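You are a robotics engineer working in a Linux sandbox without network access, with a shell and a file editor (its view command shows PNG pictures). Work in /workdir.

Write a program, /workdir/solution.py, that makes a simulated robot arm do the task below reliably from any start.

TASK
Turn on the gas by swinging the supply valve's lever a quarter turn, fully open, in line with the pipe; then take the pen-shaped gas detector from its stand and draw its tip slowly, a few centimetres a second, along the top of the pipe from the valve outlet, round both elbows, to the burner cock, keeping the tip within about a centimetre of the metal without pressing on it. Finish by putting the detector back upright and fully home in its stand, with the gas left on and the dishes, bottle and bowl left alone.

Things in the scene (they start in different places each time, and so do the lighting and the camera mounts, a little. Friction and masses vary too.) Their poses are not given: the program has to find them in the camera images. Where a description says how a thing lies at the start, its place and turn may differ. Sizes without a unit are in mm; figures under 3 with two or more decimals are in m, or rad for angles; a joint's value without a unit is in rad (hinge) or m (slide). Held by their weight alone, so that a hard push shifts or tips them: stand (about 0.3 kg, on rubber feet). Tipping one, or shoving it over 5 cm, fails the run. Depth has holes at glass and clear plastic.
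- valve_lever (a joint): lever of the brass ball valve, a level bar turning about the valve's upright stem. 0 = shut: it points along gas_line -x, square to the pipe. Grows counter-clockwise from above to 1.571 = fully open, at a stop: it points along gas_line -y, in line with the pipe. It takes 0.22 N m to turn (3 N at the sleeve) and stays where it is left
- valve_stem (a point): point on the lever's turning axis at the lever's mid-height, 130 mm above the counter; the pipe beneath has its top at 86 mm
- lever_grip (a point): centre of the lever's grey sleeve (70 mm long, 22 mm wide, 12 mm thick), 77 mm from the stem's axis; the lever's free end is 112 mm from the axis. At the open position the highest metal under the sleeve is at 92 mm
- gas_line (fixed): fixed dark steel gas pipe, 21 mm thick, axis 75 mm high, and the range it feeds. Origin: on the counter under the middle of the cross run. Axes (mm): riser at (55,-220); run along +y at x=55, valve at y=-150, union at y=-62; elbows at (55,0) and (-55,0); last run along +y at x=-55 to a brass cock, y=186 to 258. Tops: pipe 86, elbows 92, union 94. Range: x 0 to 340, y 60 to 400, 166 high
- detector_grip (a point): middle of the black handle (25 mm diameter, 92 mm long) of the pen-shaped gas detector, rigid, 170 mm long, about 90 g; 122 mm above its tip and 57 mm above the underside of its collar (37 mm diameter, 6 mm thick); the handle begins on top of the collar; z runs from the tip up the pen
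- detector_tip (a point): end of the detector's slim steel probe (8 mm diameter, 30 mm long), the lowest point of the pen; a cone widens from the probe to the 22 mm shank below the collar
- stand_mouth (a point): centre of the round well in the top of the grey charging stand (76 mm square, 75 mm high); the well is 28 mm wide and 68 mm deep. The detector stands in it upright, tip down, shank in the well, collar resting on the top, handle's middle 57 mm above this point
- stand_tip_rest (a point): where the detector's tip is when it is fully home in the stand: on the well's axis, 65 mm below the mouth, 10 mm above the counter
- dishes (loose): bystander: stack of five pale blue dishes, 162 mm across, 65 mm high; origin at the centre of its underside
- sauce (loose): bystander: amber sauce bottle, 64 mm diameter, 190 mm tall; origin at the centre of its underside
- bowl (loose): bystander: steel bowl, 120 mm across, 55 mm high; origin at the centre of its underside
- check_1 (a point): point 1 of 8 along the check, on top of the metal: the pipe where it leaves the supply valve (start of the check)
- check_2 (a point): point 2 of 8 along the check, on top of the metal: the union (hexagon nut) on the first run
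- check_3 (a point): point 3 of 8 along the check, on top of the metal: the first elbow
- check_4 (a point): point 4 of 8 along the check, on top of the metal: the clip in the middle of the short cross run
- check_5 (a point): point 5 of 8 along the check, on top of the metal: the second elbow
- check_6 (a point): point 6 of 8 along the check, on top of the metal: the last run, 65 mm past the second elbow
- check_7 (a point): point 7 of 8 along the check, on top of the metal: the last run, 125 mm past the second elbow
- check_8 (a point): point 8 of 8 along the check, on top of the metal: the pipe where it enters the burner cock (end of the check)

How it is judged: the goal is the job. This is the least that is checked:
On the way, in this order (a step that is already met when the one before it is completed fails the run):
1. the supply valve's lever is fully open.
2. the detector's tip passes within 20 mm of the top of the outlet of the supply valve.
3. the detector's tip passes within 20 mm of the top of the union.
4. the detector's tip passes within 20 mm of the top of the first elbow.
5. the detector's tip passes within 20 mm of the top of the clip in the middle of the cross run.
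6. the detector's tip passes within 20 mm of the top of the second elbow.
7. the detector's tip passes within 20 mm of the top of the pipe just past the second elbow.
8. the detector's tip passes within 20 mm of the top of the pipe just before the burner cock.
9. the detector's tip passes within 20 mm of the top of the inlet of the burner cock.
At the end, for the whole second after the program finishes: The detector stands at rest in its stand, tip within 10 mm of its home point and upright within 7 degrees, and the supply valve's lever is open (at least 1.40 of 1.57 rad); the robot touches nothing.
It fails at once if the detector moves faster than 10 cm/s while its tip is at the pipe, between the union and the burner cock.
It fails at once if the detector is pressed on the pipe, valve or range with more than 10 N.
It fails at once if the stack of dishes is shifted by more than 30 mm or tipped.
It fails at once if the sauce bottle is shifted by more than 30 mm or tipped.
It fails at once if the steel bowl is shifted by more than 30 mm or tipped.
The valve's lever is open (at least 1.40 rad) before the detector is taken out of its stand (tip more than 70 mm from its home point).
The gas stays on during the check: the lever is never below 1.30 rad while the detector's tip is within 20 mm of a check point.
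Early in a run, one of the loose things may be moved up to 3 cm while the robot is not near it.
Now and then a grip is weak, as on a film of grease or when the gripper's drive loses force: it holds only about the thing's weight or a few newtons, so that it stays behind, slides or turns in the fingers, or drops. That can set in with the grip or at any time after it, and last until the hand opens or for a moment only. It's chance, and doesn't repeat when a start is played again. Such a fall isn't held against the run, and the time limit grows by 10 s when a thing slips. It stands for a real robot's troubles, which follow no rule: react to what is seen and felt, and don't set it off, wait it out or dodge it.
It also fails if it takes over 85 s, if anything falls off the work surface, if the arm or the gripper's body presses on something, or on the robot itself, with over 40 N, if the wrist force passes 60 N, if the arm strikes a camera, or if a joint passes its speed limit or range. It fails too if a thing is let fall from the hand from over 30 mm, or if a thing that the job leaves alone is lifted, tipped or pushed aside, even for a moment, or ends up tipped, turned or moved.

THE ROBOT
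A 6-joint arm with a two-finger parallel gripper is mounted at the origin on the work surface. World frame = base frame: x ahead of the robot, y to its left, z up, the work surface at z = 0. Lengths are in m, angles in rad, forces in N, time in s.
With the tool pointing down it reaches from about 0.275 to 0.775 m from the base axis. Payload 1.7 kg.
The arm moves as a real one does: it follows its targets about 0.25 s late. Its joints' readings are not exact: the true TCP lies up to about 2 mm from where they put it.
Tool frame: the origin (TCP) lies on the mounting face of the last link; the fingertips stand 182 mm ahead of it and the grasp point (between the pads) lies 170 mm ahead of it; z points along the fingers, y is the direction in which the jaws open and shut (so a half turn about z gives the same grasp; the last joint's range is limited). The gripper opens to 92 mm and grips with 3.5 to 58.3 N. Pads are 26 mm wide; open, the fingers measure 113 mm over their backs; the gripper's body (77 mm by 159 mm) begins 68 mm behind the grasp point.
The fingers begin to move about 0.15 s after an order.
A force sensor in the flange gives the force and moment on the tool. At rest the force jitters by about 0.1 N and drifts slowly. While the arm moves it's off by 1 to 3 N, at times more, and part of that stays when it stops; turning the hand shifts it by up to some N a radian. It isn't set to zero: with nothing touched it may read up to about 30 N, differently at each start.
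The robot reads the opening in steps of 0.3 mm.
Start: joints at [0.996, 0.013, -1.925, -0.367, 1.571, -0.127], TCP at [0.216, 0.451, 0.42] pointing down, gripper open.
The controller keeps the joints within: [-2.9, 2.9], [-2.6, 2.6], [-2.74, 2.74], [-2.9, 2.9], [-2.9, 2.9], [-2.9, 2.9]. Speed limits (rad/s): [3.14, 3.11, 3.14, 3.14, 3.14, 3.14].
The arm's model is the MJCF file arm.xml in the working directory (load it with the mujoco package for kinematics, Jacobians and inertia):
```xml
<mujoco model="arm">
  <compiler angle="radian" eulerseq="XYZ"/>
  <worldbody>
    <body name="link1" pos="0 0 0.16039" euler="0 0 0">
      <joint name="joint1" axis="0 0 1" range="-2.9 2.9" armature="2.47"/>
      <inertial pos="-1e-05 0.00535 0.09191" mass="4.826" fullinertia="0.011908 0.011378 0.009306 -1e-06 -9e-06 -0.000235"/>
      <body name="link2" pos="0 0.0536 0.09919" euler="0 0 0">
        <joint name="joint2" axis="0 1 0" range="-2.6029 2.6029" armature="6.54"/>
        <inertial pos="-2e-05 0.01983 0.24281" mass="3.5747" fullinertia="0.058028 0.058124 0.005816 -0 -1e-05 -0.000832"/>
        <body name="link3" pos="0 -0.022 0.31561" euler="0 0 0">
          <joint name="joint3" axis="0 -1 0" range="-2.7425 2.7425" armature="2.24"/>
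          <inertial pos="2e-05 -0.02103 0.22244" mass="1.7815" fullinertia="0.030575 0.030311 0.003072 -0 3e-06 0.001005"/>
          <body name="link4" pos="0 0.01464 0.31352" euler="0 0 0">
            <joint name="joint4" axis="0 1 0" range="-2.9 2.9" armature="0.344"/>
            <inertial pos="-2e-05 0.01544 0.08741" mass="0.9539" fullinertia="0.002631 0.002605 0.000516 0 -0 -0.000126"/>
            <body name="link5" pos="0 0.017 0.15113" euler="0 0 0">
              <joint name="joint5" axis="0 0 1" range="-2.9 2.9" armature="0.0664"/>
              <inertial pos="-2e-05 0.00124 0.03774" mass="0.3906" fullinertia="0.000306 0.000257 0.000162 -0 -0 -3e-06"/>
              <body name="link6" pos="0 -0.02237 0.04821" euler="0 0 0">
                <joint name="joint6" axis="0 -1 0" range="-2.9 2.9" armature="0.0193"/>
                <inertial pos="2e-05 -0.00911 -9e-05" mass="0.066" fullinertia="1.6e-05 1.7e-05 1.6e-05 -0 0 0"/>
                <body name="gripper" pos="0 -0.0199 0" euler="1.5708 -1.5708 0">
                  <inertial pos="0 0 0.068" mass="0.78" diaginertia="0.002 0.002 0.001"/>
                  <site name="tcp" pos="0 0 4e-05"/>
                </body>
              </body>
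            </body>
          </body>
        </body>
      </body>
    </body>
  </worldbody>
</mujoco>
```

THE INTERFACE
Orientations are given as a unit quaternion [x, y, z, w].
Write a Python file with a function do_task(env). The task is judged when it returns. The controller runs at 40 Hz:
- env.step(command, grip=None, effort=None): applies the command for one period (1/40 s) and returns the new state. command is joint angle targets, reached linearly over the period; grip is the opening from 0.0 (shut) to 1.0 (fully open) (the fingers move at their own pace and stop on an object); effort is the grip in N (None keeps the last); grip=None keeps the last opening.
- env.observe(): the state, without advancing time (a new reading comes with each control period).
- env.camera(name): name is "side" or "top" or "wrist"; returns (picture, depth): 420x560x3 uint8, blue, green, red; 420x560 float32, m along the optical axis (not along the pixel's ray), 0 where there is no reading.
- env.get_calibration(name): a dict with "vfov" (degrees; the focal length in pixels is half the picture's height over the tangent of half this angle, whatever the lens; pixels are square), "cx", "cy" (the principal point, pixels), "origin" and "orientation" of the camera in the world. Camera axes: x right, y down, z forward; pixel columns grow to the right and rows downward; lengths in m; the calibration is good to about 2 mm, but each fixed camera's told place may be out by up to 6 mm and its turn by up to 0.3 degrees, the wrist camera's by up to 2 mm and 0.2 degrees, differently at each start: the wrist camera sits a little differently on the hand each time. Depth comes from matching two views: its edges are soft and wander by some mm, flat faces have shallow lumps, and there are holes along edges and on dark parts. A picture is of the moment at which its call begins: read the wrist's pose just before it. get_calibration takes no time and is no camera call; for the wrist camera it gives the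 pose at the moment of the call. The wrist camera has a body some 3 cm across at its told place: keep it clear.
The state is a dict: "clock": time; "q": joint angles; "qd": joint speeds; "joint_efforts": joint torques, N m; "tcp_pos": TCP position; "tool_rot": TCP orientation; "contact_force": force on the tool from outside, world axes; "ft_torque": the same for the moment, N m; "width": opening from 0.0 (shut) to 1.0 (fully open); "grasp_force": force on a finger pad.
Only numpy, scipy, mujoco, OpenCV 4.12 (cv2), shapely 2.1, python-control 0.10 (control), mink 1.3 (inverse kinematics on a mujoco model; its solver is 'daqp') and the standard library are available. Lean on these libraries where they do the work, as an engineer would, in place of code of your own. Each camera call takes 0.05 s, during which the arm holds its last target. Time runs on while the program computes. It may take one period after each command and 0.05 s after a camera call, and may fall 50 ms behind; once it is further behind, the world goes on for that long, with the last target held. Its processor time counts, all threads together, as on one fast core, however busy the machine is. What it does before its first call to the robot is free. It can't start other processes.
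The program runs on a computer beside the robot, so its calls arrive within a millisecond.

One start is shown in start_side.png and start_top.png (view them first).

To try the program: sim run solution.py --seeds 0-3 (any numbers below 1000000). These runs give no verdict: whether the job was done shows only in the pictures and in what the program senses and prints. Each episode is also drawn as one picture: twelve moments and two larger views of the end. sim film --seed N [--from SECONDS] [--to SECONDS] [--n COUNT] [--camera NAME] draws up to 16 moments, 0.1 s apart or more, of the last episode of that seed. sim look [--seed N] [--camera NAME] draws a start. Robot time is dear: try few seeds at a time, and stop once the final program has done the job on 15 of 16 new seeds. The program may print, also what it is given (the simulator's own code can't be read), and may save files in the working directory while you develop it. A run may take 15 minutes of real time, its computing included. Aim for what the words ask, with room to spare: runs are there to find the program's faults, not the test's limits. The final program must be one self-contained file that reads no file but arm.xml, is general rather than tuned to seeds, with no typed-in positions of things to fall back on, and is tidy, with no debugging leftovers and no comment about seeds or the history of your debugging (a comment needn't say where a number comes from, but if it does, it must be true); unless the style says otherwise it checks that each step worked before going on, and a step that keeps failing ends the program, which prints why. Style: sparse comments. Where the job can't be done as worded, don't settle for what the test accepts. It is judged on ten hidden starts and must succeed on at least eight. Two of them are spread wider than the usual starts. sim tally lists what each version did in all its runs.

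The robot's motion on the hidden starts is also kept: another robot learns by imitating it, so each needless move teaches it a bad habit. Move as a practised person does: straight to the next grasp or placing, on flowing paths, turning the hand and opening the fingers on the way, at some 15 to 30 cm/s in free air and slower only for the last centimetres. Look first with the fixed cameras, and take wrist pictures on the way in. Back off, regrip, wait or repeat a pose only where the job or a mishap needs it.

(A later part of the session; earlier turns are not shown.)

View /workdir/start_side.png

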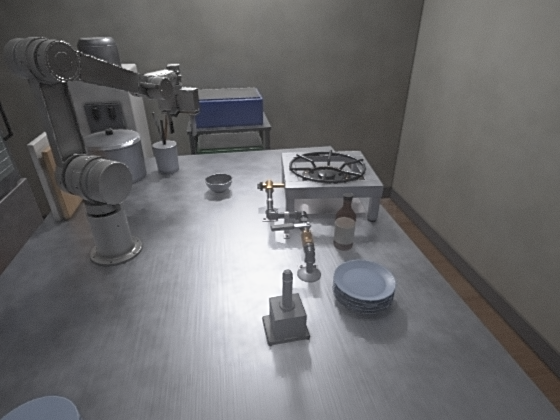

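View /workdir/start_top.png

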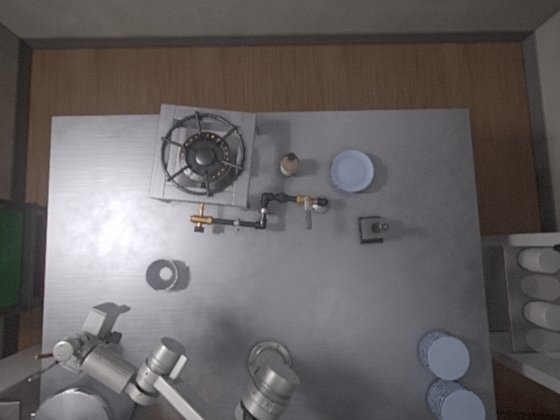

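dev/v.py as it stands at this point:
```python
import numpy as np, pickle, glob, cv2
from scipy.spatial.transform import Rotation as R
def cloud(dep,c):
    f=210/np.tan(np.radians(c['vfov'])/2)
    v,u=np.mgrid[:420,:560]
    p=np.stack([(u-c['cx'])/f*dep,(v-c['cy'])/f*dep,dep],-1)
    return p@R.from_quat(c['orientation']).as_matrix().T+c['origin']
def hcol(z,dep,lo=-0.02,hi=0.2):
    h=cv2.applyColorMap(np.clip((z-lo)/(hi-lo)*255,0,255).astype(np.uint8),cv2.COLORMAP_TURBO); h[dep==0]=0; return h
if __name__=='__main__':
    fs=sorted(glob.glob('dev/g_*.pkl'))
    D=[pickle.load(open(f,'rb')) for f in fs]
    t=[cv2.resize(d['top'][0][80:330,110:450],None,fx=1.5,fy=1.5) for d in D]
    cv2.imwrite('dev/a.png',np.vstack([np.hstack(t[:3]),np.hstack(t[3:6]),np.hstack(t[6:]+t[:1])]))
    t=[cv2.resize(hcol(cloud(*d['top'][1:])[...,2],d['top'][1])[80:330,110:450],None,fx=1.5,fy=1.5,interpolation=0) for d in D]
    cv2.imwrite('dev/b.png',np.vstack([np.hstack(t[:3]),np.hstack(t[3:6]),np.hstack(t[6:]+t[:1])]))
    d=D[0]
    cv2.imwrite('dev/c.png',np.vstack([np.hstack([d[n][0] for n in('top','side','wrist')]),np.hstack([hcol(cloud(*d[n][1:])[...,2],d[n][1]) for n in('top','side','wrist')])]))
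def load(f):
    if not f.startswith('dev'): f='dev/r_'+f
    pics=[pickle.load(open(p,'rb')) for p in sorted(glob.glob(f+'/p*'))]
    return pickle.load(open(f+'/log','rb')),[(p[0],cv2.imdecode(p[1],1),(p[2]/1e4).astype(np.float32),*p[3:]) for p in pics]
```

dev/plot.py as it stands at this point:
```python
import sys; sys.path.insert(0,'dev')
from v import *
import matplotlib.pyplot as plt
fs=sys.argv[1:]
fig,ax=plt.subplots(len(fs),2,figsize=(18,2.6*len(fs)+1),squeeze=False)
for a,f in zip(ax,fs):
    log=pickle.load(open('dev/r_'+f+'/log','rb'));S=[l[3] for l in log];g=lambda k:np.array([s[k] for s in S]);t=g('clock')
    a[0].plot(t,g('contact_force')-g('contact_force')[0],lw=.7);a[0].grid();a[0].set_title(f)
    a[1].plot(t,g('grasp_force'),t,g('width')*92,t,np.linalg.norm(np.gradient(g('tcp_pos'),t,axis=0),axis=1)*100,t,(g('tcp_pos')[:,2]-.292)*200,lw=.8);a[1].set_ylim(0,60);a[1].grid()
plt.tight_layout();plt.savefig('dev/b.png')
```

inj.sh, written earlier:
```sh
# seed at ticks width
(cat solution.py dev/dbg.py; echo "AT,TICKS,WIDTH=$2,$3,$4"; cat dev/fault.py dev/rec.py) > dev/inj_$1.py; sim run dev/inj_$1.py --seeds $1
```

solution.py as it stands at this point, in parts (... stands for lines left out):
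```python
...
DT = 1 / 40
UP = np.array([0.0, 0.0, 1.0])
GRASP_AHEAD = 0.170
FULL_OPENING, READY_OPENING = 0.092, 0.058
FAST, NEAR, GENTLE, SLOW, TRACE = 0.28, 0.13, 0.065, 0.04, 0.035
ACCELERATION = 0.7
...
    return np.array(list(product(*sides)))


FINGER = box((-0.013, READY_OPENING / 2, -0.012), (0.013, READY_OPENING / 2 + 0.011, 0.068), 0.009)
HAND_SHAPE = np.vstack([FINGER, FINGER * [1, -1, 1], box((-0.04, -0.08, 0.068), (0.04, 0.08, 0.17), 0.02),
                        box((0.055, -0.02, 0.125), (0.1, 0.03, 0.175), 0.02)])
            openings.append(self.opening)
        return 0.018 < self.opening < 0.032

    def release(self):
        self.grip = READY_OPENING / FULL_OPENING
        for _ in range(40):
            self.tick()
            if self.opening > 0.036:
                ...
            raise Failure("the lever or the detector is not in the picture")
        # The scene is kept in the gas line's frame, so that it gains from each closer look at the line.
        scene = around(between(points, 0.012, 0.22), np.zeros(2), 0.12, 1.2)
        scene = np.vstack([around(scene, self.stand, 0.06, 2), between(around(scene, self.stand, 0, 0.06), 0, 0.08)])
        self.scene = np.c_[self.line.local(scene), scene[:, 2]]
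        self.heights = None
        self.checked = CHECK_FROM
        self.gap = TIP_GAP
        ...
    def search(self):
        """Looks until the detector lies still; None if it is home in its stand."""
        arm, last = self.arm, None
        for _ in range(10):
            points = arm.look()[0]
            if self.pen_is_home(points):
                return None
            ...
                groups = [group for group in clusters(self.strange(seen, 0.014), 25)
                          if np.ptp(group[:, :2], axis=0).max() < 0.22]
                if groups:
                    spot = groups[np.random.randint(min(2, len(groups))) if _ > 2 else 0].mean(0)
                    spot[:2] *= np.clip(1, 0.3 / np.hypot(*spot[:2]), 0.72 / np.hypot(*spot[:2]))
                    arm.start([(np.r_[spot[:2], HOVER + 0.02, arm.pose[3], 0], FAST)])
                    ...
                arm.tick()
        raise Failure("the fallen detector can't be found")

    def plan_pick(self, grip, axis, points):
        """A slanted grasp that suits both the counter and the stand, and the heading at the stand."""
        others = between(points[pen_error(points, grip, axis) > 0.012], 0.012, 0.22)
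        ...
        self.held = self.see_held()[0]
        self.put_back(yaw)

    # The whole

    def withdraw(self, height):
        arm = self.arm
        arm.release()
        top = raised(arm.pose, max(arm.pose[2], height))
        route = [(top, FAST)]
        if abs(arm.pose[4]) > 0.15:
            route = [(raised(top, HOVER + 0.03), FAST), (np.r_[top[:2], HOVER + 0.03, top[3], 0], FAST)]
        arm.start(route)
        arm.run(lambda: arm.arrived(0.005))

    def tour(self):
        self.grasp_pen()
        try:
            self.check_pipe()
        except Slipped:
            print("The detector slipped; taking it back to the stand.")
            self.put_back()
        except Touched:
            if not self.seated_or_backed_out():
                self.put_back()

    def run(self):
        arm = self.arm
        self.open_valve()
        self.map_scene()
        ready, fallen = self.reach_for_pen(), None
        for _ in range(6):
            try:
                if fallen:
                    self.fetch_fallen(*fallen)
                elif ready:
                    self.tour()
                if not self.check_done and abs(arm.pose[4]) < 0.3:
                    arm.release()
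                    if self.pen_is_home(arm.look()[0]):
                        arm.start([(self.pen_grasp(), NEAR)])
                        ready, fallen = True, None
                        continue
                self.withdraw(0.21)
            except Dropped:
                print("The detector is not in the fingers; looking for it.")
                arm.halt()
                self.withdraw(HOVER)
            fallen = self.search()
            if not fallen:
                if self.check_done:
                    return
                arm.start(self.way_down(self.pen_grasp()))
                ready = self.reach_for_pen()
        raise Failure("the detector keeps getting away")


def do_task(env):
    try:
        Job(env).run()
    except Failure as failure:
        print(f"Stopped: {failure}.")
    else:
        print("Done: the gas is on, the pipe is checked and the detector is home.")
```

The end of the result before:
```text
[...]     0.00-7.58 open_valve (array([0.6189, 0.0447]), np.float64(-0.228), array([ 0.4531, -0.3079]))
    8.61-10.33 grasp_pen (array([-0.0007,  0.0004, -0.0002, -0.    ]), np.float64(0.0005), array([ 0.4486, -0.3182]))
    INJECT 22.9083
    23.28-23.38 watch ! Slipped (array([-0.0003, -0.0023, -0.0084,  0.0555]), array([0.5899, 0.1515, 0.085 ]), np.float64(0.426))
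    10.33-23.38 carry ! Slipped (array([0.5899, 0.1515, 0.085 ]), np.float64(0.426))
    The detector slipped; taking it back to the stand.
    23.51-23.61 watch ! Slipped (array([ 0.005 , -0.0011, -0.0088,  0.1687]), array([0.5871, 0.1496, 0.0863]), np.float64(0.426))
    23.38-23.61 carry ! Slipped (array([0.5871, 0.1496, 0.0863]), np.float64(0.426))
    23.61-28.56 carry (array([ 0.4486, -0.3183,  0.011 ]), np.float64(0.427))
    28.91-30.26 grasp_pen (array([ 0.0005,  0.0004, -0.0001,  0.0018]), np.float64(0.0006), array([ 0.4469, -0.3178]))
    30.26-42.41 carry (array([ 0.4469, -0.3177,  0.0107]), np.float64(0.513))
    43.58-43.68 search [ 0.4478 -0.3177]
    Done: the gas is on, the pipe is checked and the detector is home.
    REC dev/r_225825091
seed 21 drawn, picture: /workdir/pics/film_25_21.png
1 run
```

```bash
cd /workdir; sim film --seed 20 --from 16.4 --to 19 --n 12 --camera wrist
```

View /workdir/pics/film_24_20.png

```text
picture: /workdir/pics/part_0_20.png
```

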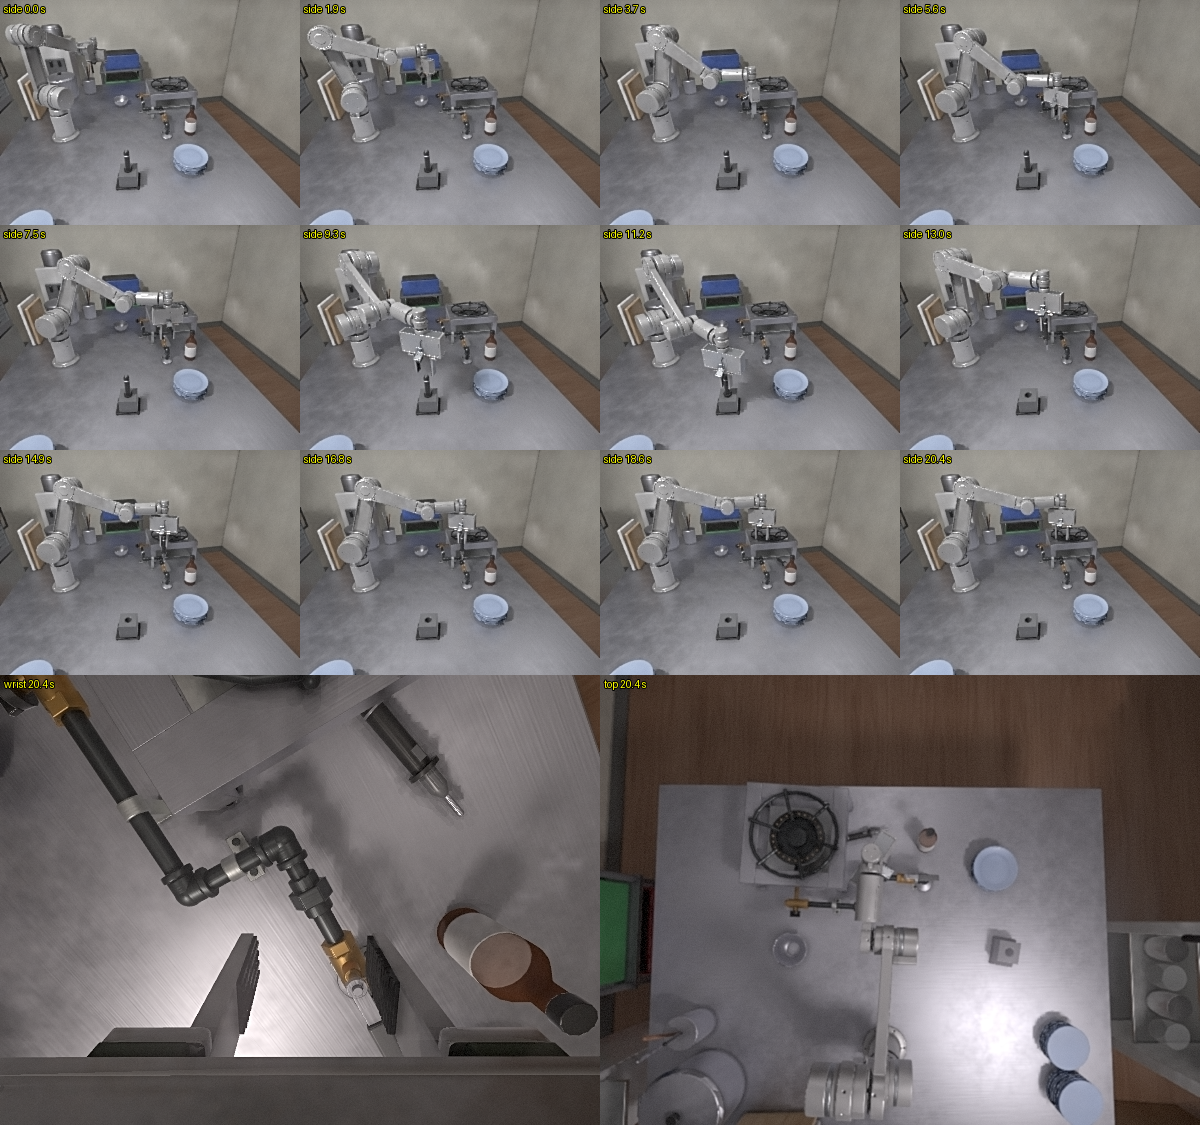

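```bash
cd /workdir; cat > dev/cover.py <<'E'
import sys,time; sys.path[:0]=['dev','.']
from v import *
from solution import *
import matplotlib.pyplot as plt
class Env:
    def __init__(s,f): s.log,s.pics=load(f);s.st=s.pics[0][4]
    def observe(s): return s.st
    def get_calibration(s,n): return s.pics[0][3]
    def camera(s,n): return s.pics[0][1:3]
fig,ax=plt.subplots(1,2,figsize=(18,12));rng=np.random.default_rng(0)
for a,f in zip(ax,['225072668','224167454']):
    e=Env(f);j=Job(e);j.map_scene();e.st=[l[3] for l in e.log if l[3]['clock']>15.5][0];j.arm=Arm(e)
    a.imshow(j.heights,origin='lower',extent=[-.8,.8,-.1,1.1]);ok=n=0;T=[]
    while n<70:
        src=j.line.tip_path(CHECK_FROM,0)[rng.integers(100)][:2] if n%2 else j.stand+(j.line.origin-j.stand)*rng.random()
        d=rng.uniform(-np.pi,np.pi);grip=np.r_[src+rng.uniform(.05,.18)*np.array([np.cos(d),np.sin(d)]),.015];axis=leaning(1.63,d+rng.normal()*.8)
        body=grip+np.outer(np.linspace(-.12,.05,20),axis)
        if ndimage.maximum_filter(j.heights,3)[cells(body)].max()>.02: continue
        n+=1;t=time.process_time()
        try: r=j.plan_pick(grip,axis,np.zeros((0,3)));c='w' if r[1] is not None else 'y';ok+=1
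        except Failure: c='r'
        T.append(time.process_time()-t)
        a.plot(body[:,1],body[:,0],c);a.plot(body[-1,1],body[-1,0],c+'o')
    print(ok,n,np.median(T),max(T));a.set_xlim(.5,-.6);a.set_ylim(.1,.95)
plt.tight_layout();plt.savefig('dev/a.png')
E
python dev/cover.py
```

View /workdir/dev/a.png

```text
54 70 0.025977194500000023 0.11174702299999995
39 70 0.021594258000000366 0.19726712599999985
```

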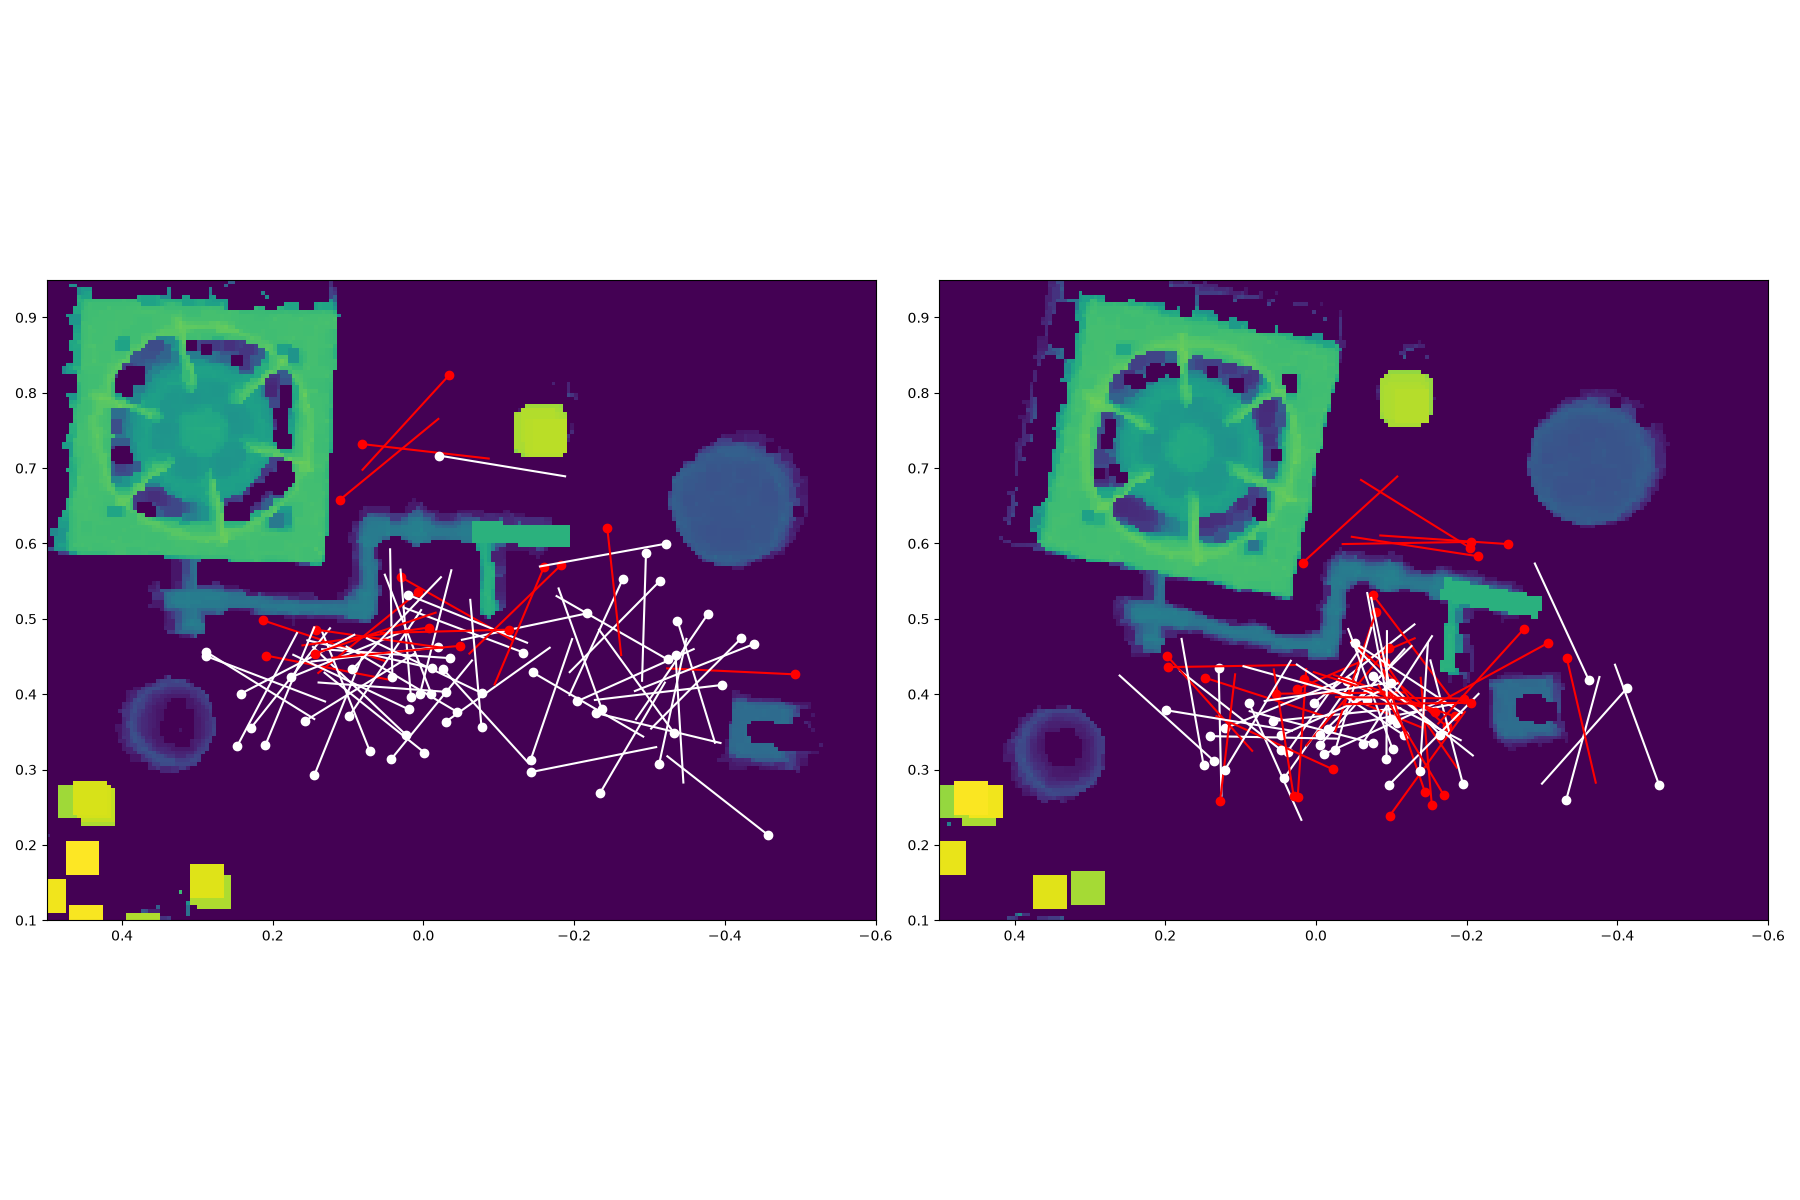

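```bash
cd /workdir; python - <<'E'
s=open('solution.py').read()
def rep(a,b):
    global s
    assert s.count(a)==1,a
    s=s.replace(a,b)
rep("FULL_OPENING, READY_OPENING = 0.092, 0.058","FULL_OPENING, READY_OPENING, NARROW_OPENING = 0.092, 0.058, 0.044")
rep("(-0.013, READY_OPENING / 2, -0.012), (0.013, READY_OPENING / 2 + 0.011, 0.068)","(-0.013, NARROW_OPENING / 2, -0.012), (0.013, NARROW_OPENING / 2 + 0.011, 0.068)")
rep("""        scene = np.vstack([around(scene, self.stand, 0.06, 2), between(around(scene, self.stand, 0, 0.06), 0, 0.08)])
        self.scene = np.c_[self.line.local(scene), scene[:, 2]]
""","""        xy = self.line.local(scene)
        pen = (np.hypot(*(scene[:, :2] - self.stand).T) < 0.06) & (scene[:, 2] > STAND_TOP + 0.005)
        lever = (np.hypot(*(xy - STEM).T) < 0.125) & (xy[:, 0] < STEM[0] - 0.022) & (xy[:, 1] < -0.1)
        self.scene = np.c_[xy, scene[:, 2]][~pen & ~lever]
""")
a=s.index("    def plan_pick(");b=s.index("    # The whole")
s=s[:a]+'''    def grasps(self, grip, axis, slants, heights):
        """The reachable grasps of a fallen detector, best first; `held` is set to match each in turn."""
        near, wide = (ndimage.maximum_filter(heights, size) for size in (2, 21))
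        options = []
        for side, slant, along in product((1, -1), slants, (0, 0.015, -0.015, 0.03, -0.03)):
            yaw = angle_near(bearing(side * axis), bearing(grip))
            pose = np.r_[grip + along * axis, yaw, side * (np.arccos(axis[2]) - slant)]
            pose[2] = max(pose[2], 0.008 + 0.012 * np.cos(pose[4]) + 0.008 * abs(np.sin(pose[4])))
            if not self.clashes(pose, near):
                cost = abs(slant - slants[0]) + 15 * abs(along) + 0.1 * abs(yaw - self.arm.pose[3])
                options.append((cost, pose, side * slant))
        for _, pose, tilt in sorted(options, key=lambda option: option[0]):
            if self.arm.can_reach([raised(pose, HOVER + 0.03), pose], wide):
                self.held = np.r_[(grip - pose[:3]) @ hand_axes(pose), tilt]
                yield pose

    def pick_up(self, pose, grip):
        arm = self.arm
        arm.grip = NARROW_OPENING / FULL_OPENING
        arm.start([(raised(pose, HOVER + 0.03), FAST), (raised(pose, 0.2), FAST)] + self.way_down(pose)[1:])
        arm.run(lambda: arm.left < 0.07)
        closer = fallen_pen(self.strange(arm.look()[0], 0.007))
        if closer and np.linalg.norm(closer[0] - grip) < 0.02:
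            pose[:2] += (closer[0] - grip)[:2]
            arm.start(self.way_down(pose)[1:])
        if not (arm.descend() and arm.close(30)):
            raise Dropped
        self.held = self.see_held()[0]

    def lay_in_the_open(self):
        """Lays the detector level on the clearest patch of counter, across the arm's line."""
        arm = self.arm
        room = ndimage.distance_transform_edt(self.heights < 0.02)
        spots = np.array([radius * turn(angle)[:, 0] for radius, angle in
                          product((0.34, 0.38, 0.42, 0.46), np.arange(-1.0, 0.6, 0.1))])
        spot = spots[np.argmax(room[cells(spots)])]
        yaw = bearing(spot) + np.copysign(np.pi / 2, arm.pose[3] - bearing(arm.pose))
        pose = np.r_[spot, 0, yaw, np.copysign(np.pi / 2, self.held[3]) - self.held[3]]
        pose[2] = max(0.02, 0.02 - (hand_axes(pose) @ self.held[:3])[2])
        arm.start([(raised(arm.pose, 0.1), NEAR), (raised(arm.pose, HOVER), FAST)] + self.way_down(pose))
        arm.descend()
        if arm.opening < 0.015:
            raise Dropped

    def fetch_fallen(self, grip, axis, points):
        """Takes it at a slant, so that the hand can stand it up; failing that, moves it to where that is possible."""
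        others = between(points[pen_error(points, grip, axis) > 0.012], 0.012, 0.22)
        heights = np.maximum(self.heights, ndimage.median_filter(height_map(others), 3))
        for pose in self.grasps(grip, axis, (0.8, 0.6, 0.95, 1.1), heights):
            yaw = self.yaw_at_stand([raised(pose, HOVER + 0.03)])
            if yaw is not None:
                self.pick_up(pose, grip)
                return self.put_back(yaw)
        for pose in self.grasps(grip, axis, (1.6, 1.4, 1.8, 1.2, 2.0, 1.0, 2.2), heights):
            self.pick_up(pose, grip)
            return self.lay_in_the_open()
        raise Failure("the fallen detector lies where the hand can't take it")

'''+s[b:]
a=s.index("    def withdraw(");b=s.index("def do_task")
s=s[:a]+'''    def withdraw(self, height):
        """Lets go, rises and straightens the hand."""
        arm = self.arm
        arm.release(READY_OPENING if arm.pose[2] > 0.1 else NARROW_OPENING)
        if abs(arm.pose[4]) < 0.15:
            arm.start([(raised(arm.pose, max(arm.pose[2], height)), FAST)])
        else:
            top = raised(arm.pose, max(arm.pose[2], HOVER + 0.03))
            arm.start([(raised(top, max(arm.pose[2], 0.2)), FAST), (top, FAST), (top * [1, 1, 1, 1, 0], FAST)])
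        arm.run(lambda: arm.arrived(0.005))

    def tour(self):
        """Takes the detector out and brings it home, gripping it afresh there after a slip."""
        arm = self.arm
        for _ in range(4):
            self.grasp_pen()
            try:
                self.check_pipe()
            except Slipped:
                print("The detector slipped; taking it back to the stand.")
                self.put_back()
            except Touched:
                if not self.seated_or_backed_out():
                    self.put_back()
            if self.check_done or abs(arm.pose[4]) > 0.3:
                return
            arm.release()
            if not self.pen_is_home(arm.look()[0]):
                return
            arm.start([(self.pen_grasp(), NEAR)])
        raise Failure("the detector keeps slipping")

    def run(self):
        arm = self.arm
        self.open_valve()
        self.map_scene()
        fallen = None
        for _ in range(6):
            try:
                if fallen:
                    self.fetch_fallen(*fallen)
                elif self.reach_for_pen():
                    self.tour()
                self.withdraw(HOVER if fallen else 0.21)
            except Dropped:
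                print("The detector is not in the fingers; looking for it.")
                arm.halt()
                self.withdraw(HOVER)
            fallen = self.search()
            if not fallen:
                if self.check_done:
                    return
                arm.grip = READY_OPENING / FULL_OPENING
                arm.start(self.way_down(self.pen_grasp()))
        raise Failure("the detector keeps getting away")


'''+s[b:]
rep("""    def release(self):
        self.grip = READY_OPENING / FULL_OPENING
""","""    def release(self, opening=READY_OPENING):
        self.grip = opening / FULL_OPENING
""")
rep("""        for _ in range(10):
            points = arm.look()[0]""","""        for attempt in range(10):
            points = arm.look()[0]""")
rep("groups[np.random.randint(min(2, len(groups))) if _ > 2 else 0]","groups[attempt // 3 % len(groups)]")
open('solution.py','w').write(s)
s=open('dev/cover.py').read()
s=s.replace("try: r=j.plan_pick(grip,axis,np.zeros((0,3)));c='w' if r[1] is not None else 'y';ok+=1","j.pick_up=lambda *a:0;j.put_back=lambda y:'w';j.lay_in_the_open=lambda:'y'\n        try: c=j.fetch_fallen(grip,axis,np.zeros((0,3)));ok+=1")
open('dev/cover.py','w').write(s)
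E
sed -i "s/_wrap(Job,'plan_pick'.*/_wrap(Job,'pick_up',lambda s,r:(s.arm.pose,s.held));_wrap(Job,'lay_in_the_open',lambda s,r:s.arm.pose)/" dev/dbg.py
python dev/cover.py; bash dev/inj.sh 22 2.9 20 40;  bash dev/inj.sh 23 13 24 36
```

View /workdir/dev/a.png

```text
64 70 0.022509063499999815 0.07454644799999999
63 70 0.020582812999999867 0.18917806299999995
seed 22: ran (41.58 s, 0.23 s of it while the program computed)
  peaks (forces smoothed over 0.04 s; joint_speed as a share of its limit): {'wrist_N': 17.61, 'joint_speed': 0.4}
  printed:
    5.00-7.03 swing_lever 1.6
    lever 1.5864988856559348
    0.00-7.90 open_valve (array([ 0.5971, -0.0183]), np.float64(-0.018), array([ 0.5372, -0.3287]))
    8.78-10.47 grasp_pen (array([-0.0005,  0.0002, -0.0002, -0.0027]), np.float64(-0.0005), array([ 0.5385, -0.3314]))
    INJECT 12.925
    13.30-13.40 watch ! Slipped (array([ 0.    , -0.    , -0.0302, -0.0024]), array([ 0.6505, -0.1343,  0.081 ]), 0.105)
    10.47-13.40 carry ! Slipped (array([ 0.6505, -0.1343,  0.081 ]), 0.105)
    The detector slipped; taking it back to the stand.
    13.53-13.62 watch ! Slipped (array([-0.    ,  0.0009, -0.0192,  0.0011]), array([ 0.6489, -0.134 ,  0.0843]), 0.105)
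    13.40-13.62 carry ! Slipped (array([ 0.6489, -0.134 ,  0.0843]), 0.105)
    13.62-17.45 carry (array([ 0.5384, -0.3312,  0.0114]), np.float64(0.106))
    17.80-19.00 grasp_pen (array([-0.0003,  0.0002, -0.0002, -0.0004]), np.float64(-0.0005), array([ 0.54  , -0.3324]))
    19.00-38.85 carry (array([ 0.5399, -0.3324,  0.0113]), np.float64(0.513))
    40.02-40.12 search [ 0.5401 -0.3322]
    Done: the gas is on, the pipe is checked and the detector is home.
    REC dev/r_227245504
seed 22 drawn, picture: /workdir/pics/film_26_22.png
1 run
seed 23: ran (51.47 s, 0.19 s of it while the program computed)
  peaks (forces smoothed over 0.04 s; joint_speed as a share of its limit): {'wrist_N': 33.13, 'joint_speed': 0.72}
  printed:
    4.50-6.47 swing_lever 1.599
    lever 1.5918762592708937
    0.00-7.35 open_valve (array([0.5922, 0.135 ]), np.float64(-0.22), array([ 0.5712, -0.3184]))
    8.40-10.10 grasp_pen (array([-0.    ,  0.0002, -0.0002, -0.0035]), np.float64(0.0019), array([ 0.5727, -0.32  ]))
    INJECT 22.675
    23.05-23.15 watch ! Slipped (array([ 0.0006, -0.005 , -0.0085,  0.0487]), array([0.5647, 0.2391, 0.0849]), np.float64(0.423))
    10.10-23.15 carry ! Slipped (array([0.5647, 0.2391, 0.0849]), np.float64(0.423))
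    The detector slipped; taking it back to the stand.
    23.27-23.38 watch ! Slipped (array([ 0.0042, -0.0053, -0.0091,  0.155 ]), array([0.564 , 0.2357, 0.0864]), np.float64(0.423))
    23.15-23.38 carry ! Slipped (array([0.564 , 0.2357, 0.0864]), np.float64(0.423))
    23.50-23.60 watch ! Slipped (array([ 0.0618, -0.0006, -0.0499,  1.1231]), array([0.553 , 0.2051, 0.1207]), np.float64(0.423))
    23.38-23.60 carry ! Slipped (array([0.553 , 0.2051, 0.1207]), np.float64(0.423))
    23.60-23.70 carry ! Dropped (array([0.5537, 0.2055, 0.1281]), np.float64(0.423))
    The detector is not in the fingers; looking for it.
    24.57-50.05 search ! Failure [ 0.5727 -0.32  ]
    Stopped: the fallen detector can't be found.
    REC dev/r_227784029
seed 23 drawn, picture: /workdir/pics/film_27_23.png
1 run
```

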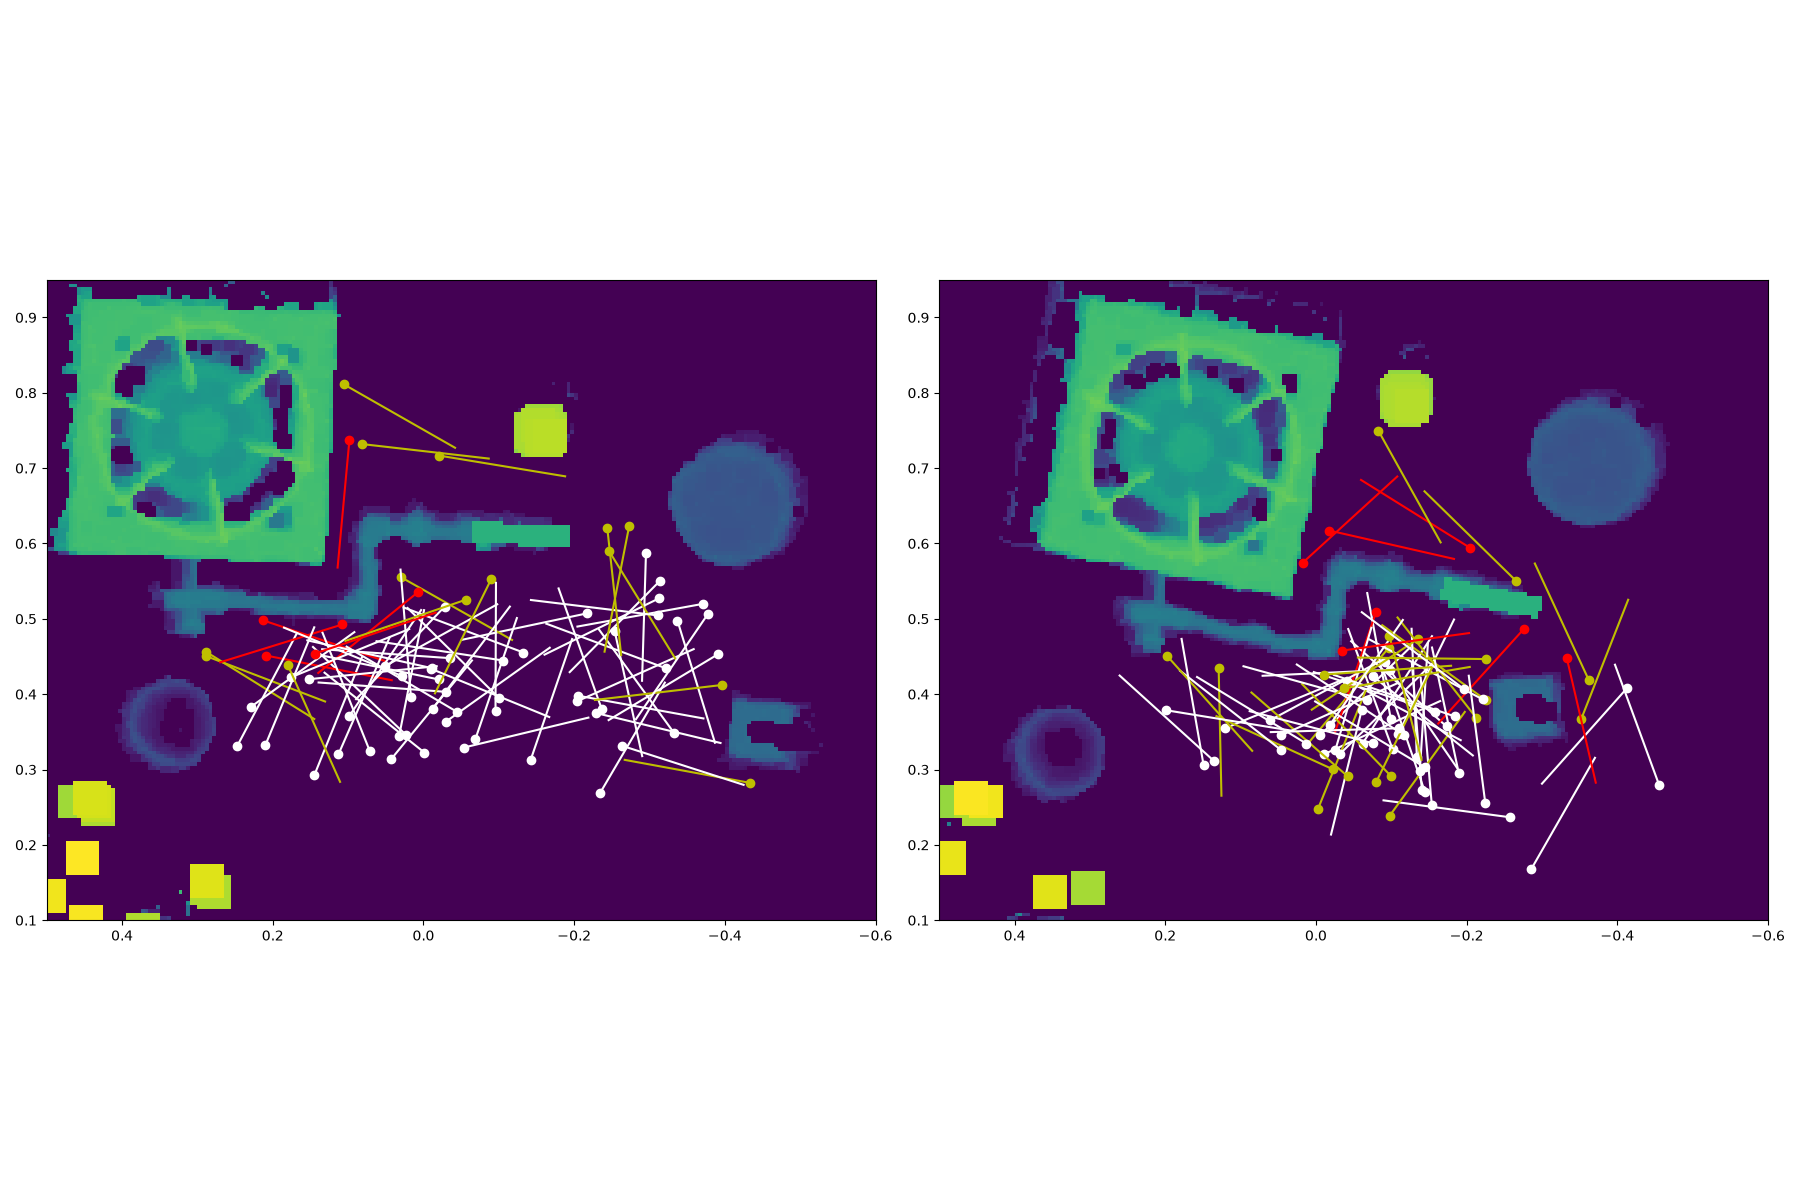

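View /workdir/pics/film_27_23.png

```bash
cd /workdir; python - <<'E'
import sys; sys.path.insert(0,'dev')
from v import *
log,pics=load('227784029')
print([(i,p[0],round(p[4]['clock'],1)) for i,p in enumerate(pics) if p[4]['clock']>23])
E
python dev/plot.py 227784029 227245504
```

View /workdir/dev/b.png

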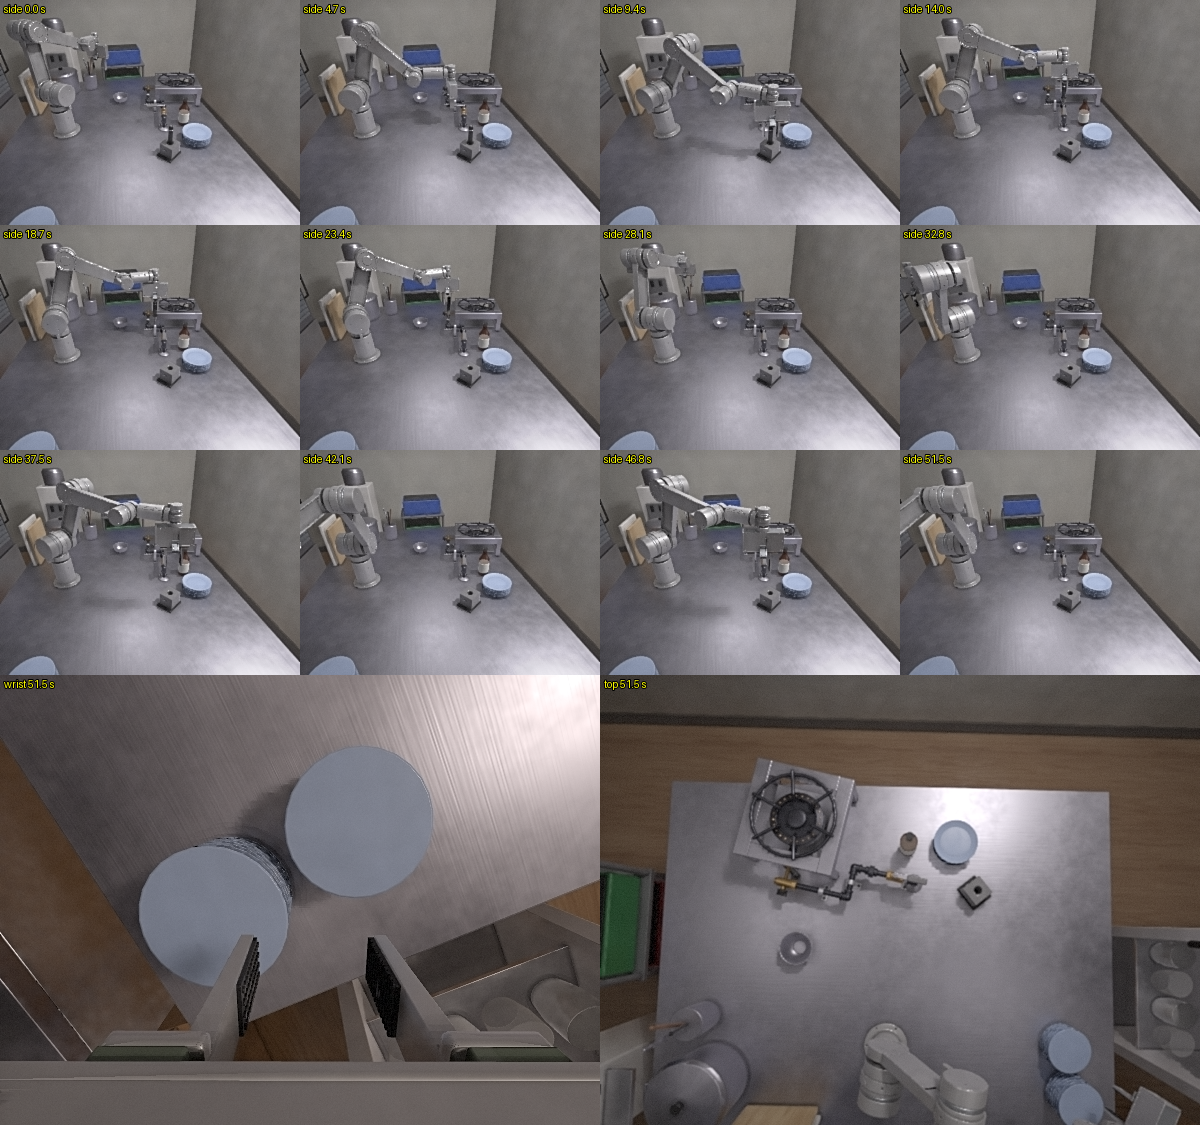

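```text
[(64, 'wrist', 23.1), (65, 'wrist', 23.3), (66, 'wrist', 23.5), (67, 'wrist', 24.6), (68, 'top', 24.7), (69, 'side', 24.7), (70, 'wrist', 27.9), (71, 'top', 28.0), (72, 'side', 28.1), (73, 'wrist', 28.4), (74, 'top', 28.4), (75, 'side', 28.5), (76, 'wrist', 28.8), (77, 'top', 28.9), (78, 'side', 28.9), (79, 'wrist', 32.0), (80, 'top', 32.0), (81, 'side', 32.1), (82, 'wrist', 32.6), (83, 'top', 32.7), (84, 'side', 32.7), (85, 'wrist', 33.0), (86, 'top', 33.1), (87, 'side', 33.1), (88, 'wrist', 38.0), (89, 'top', 38.0), (90, 'side', 38.1), (91, 'wrist', 42.0), (92, 'top', 42.1), (93, 'side', 42.2), (94, 'wrist', 46.0), (95, 'top', 46.1), (96, 'side', 46.1)]
```

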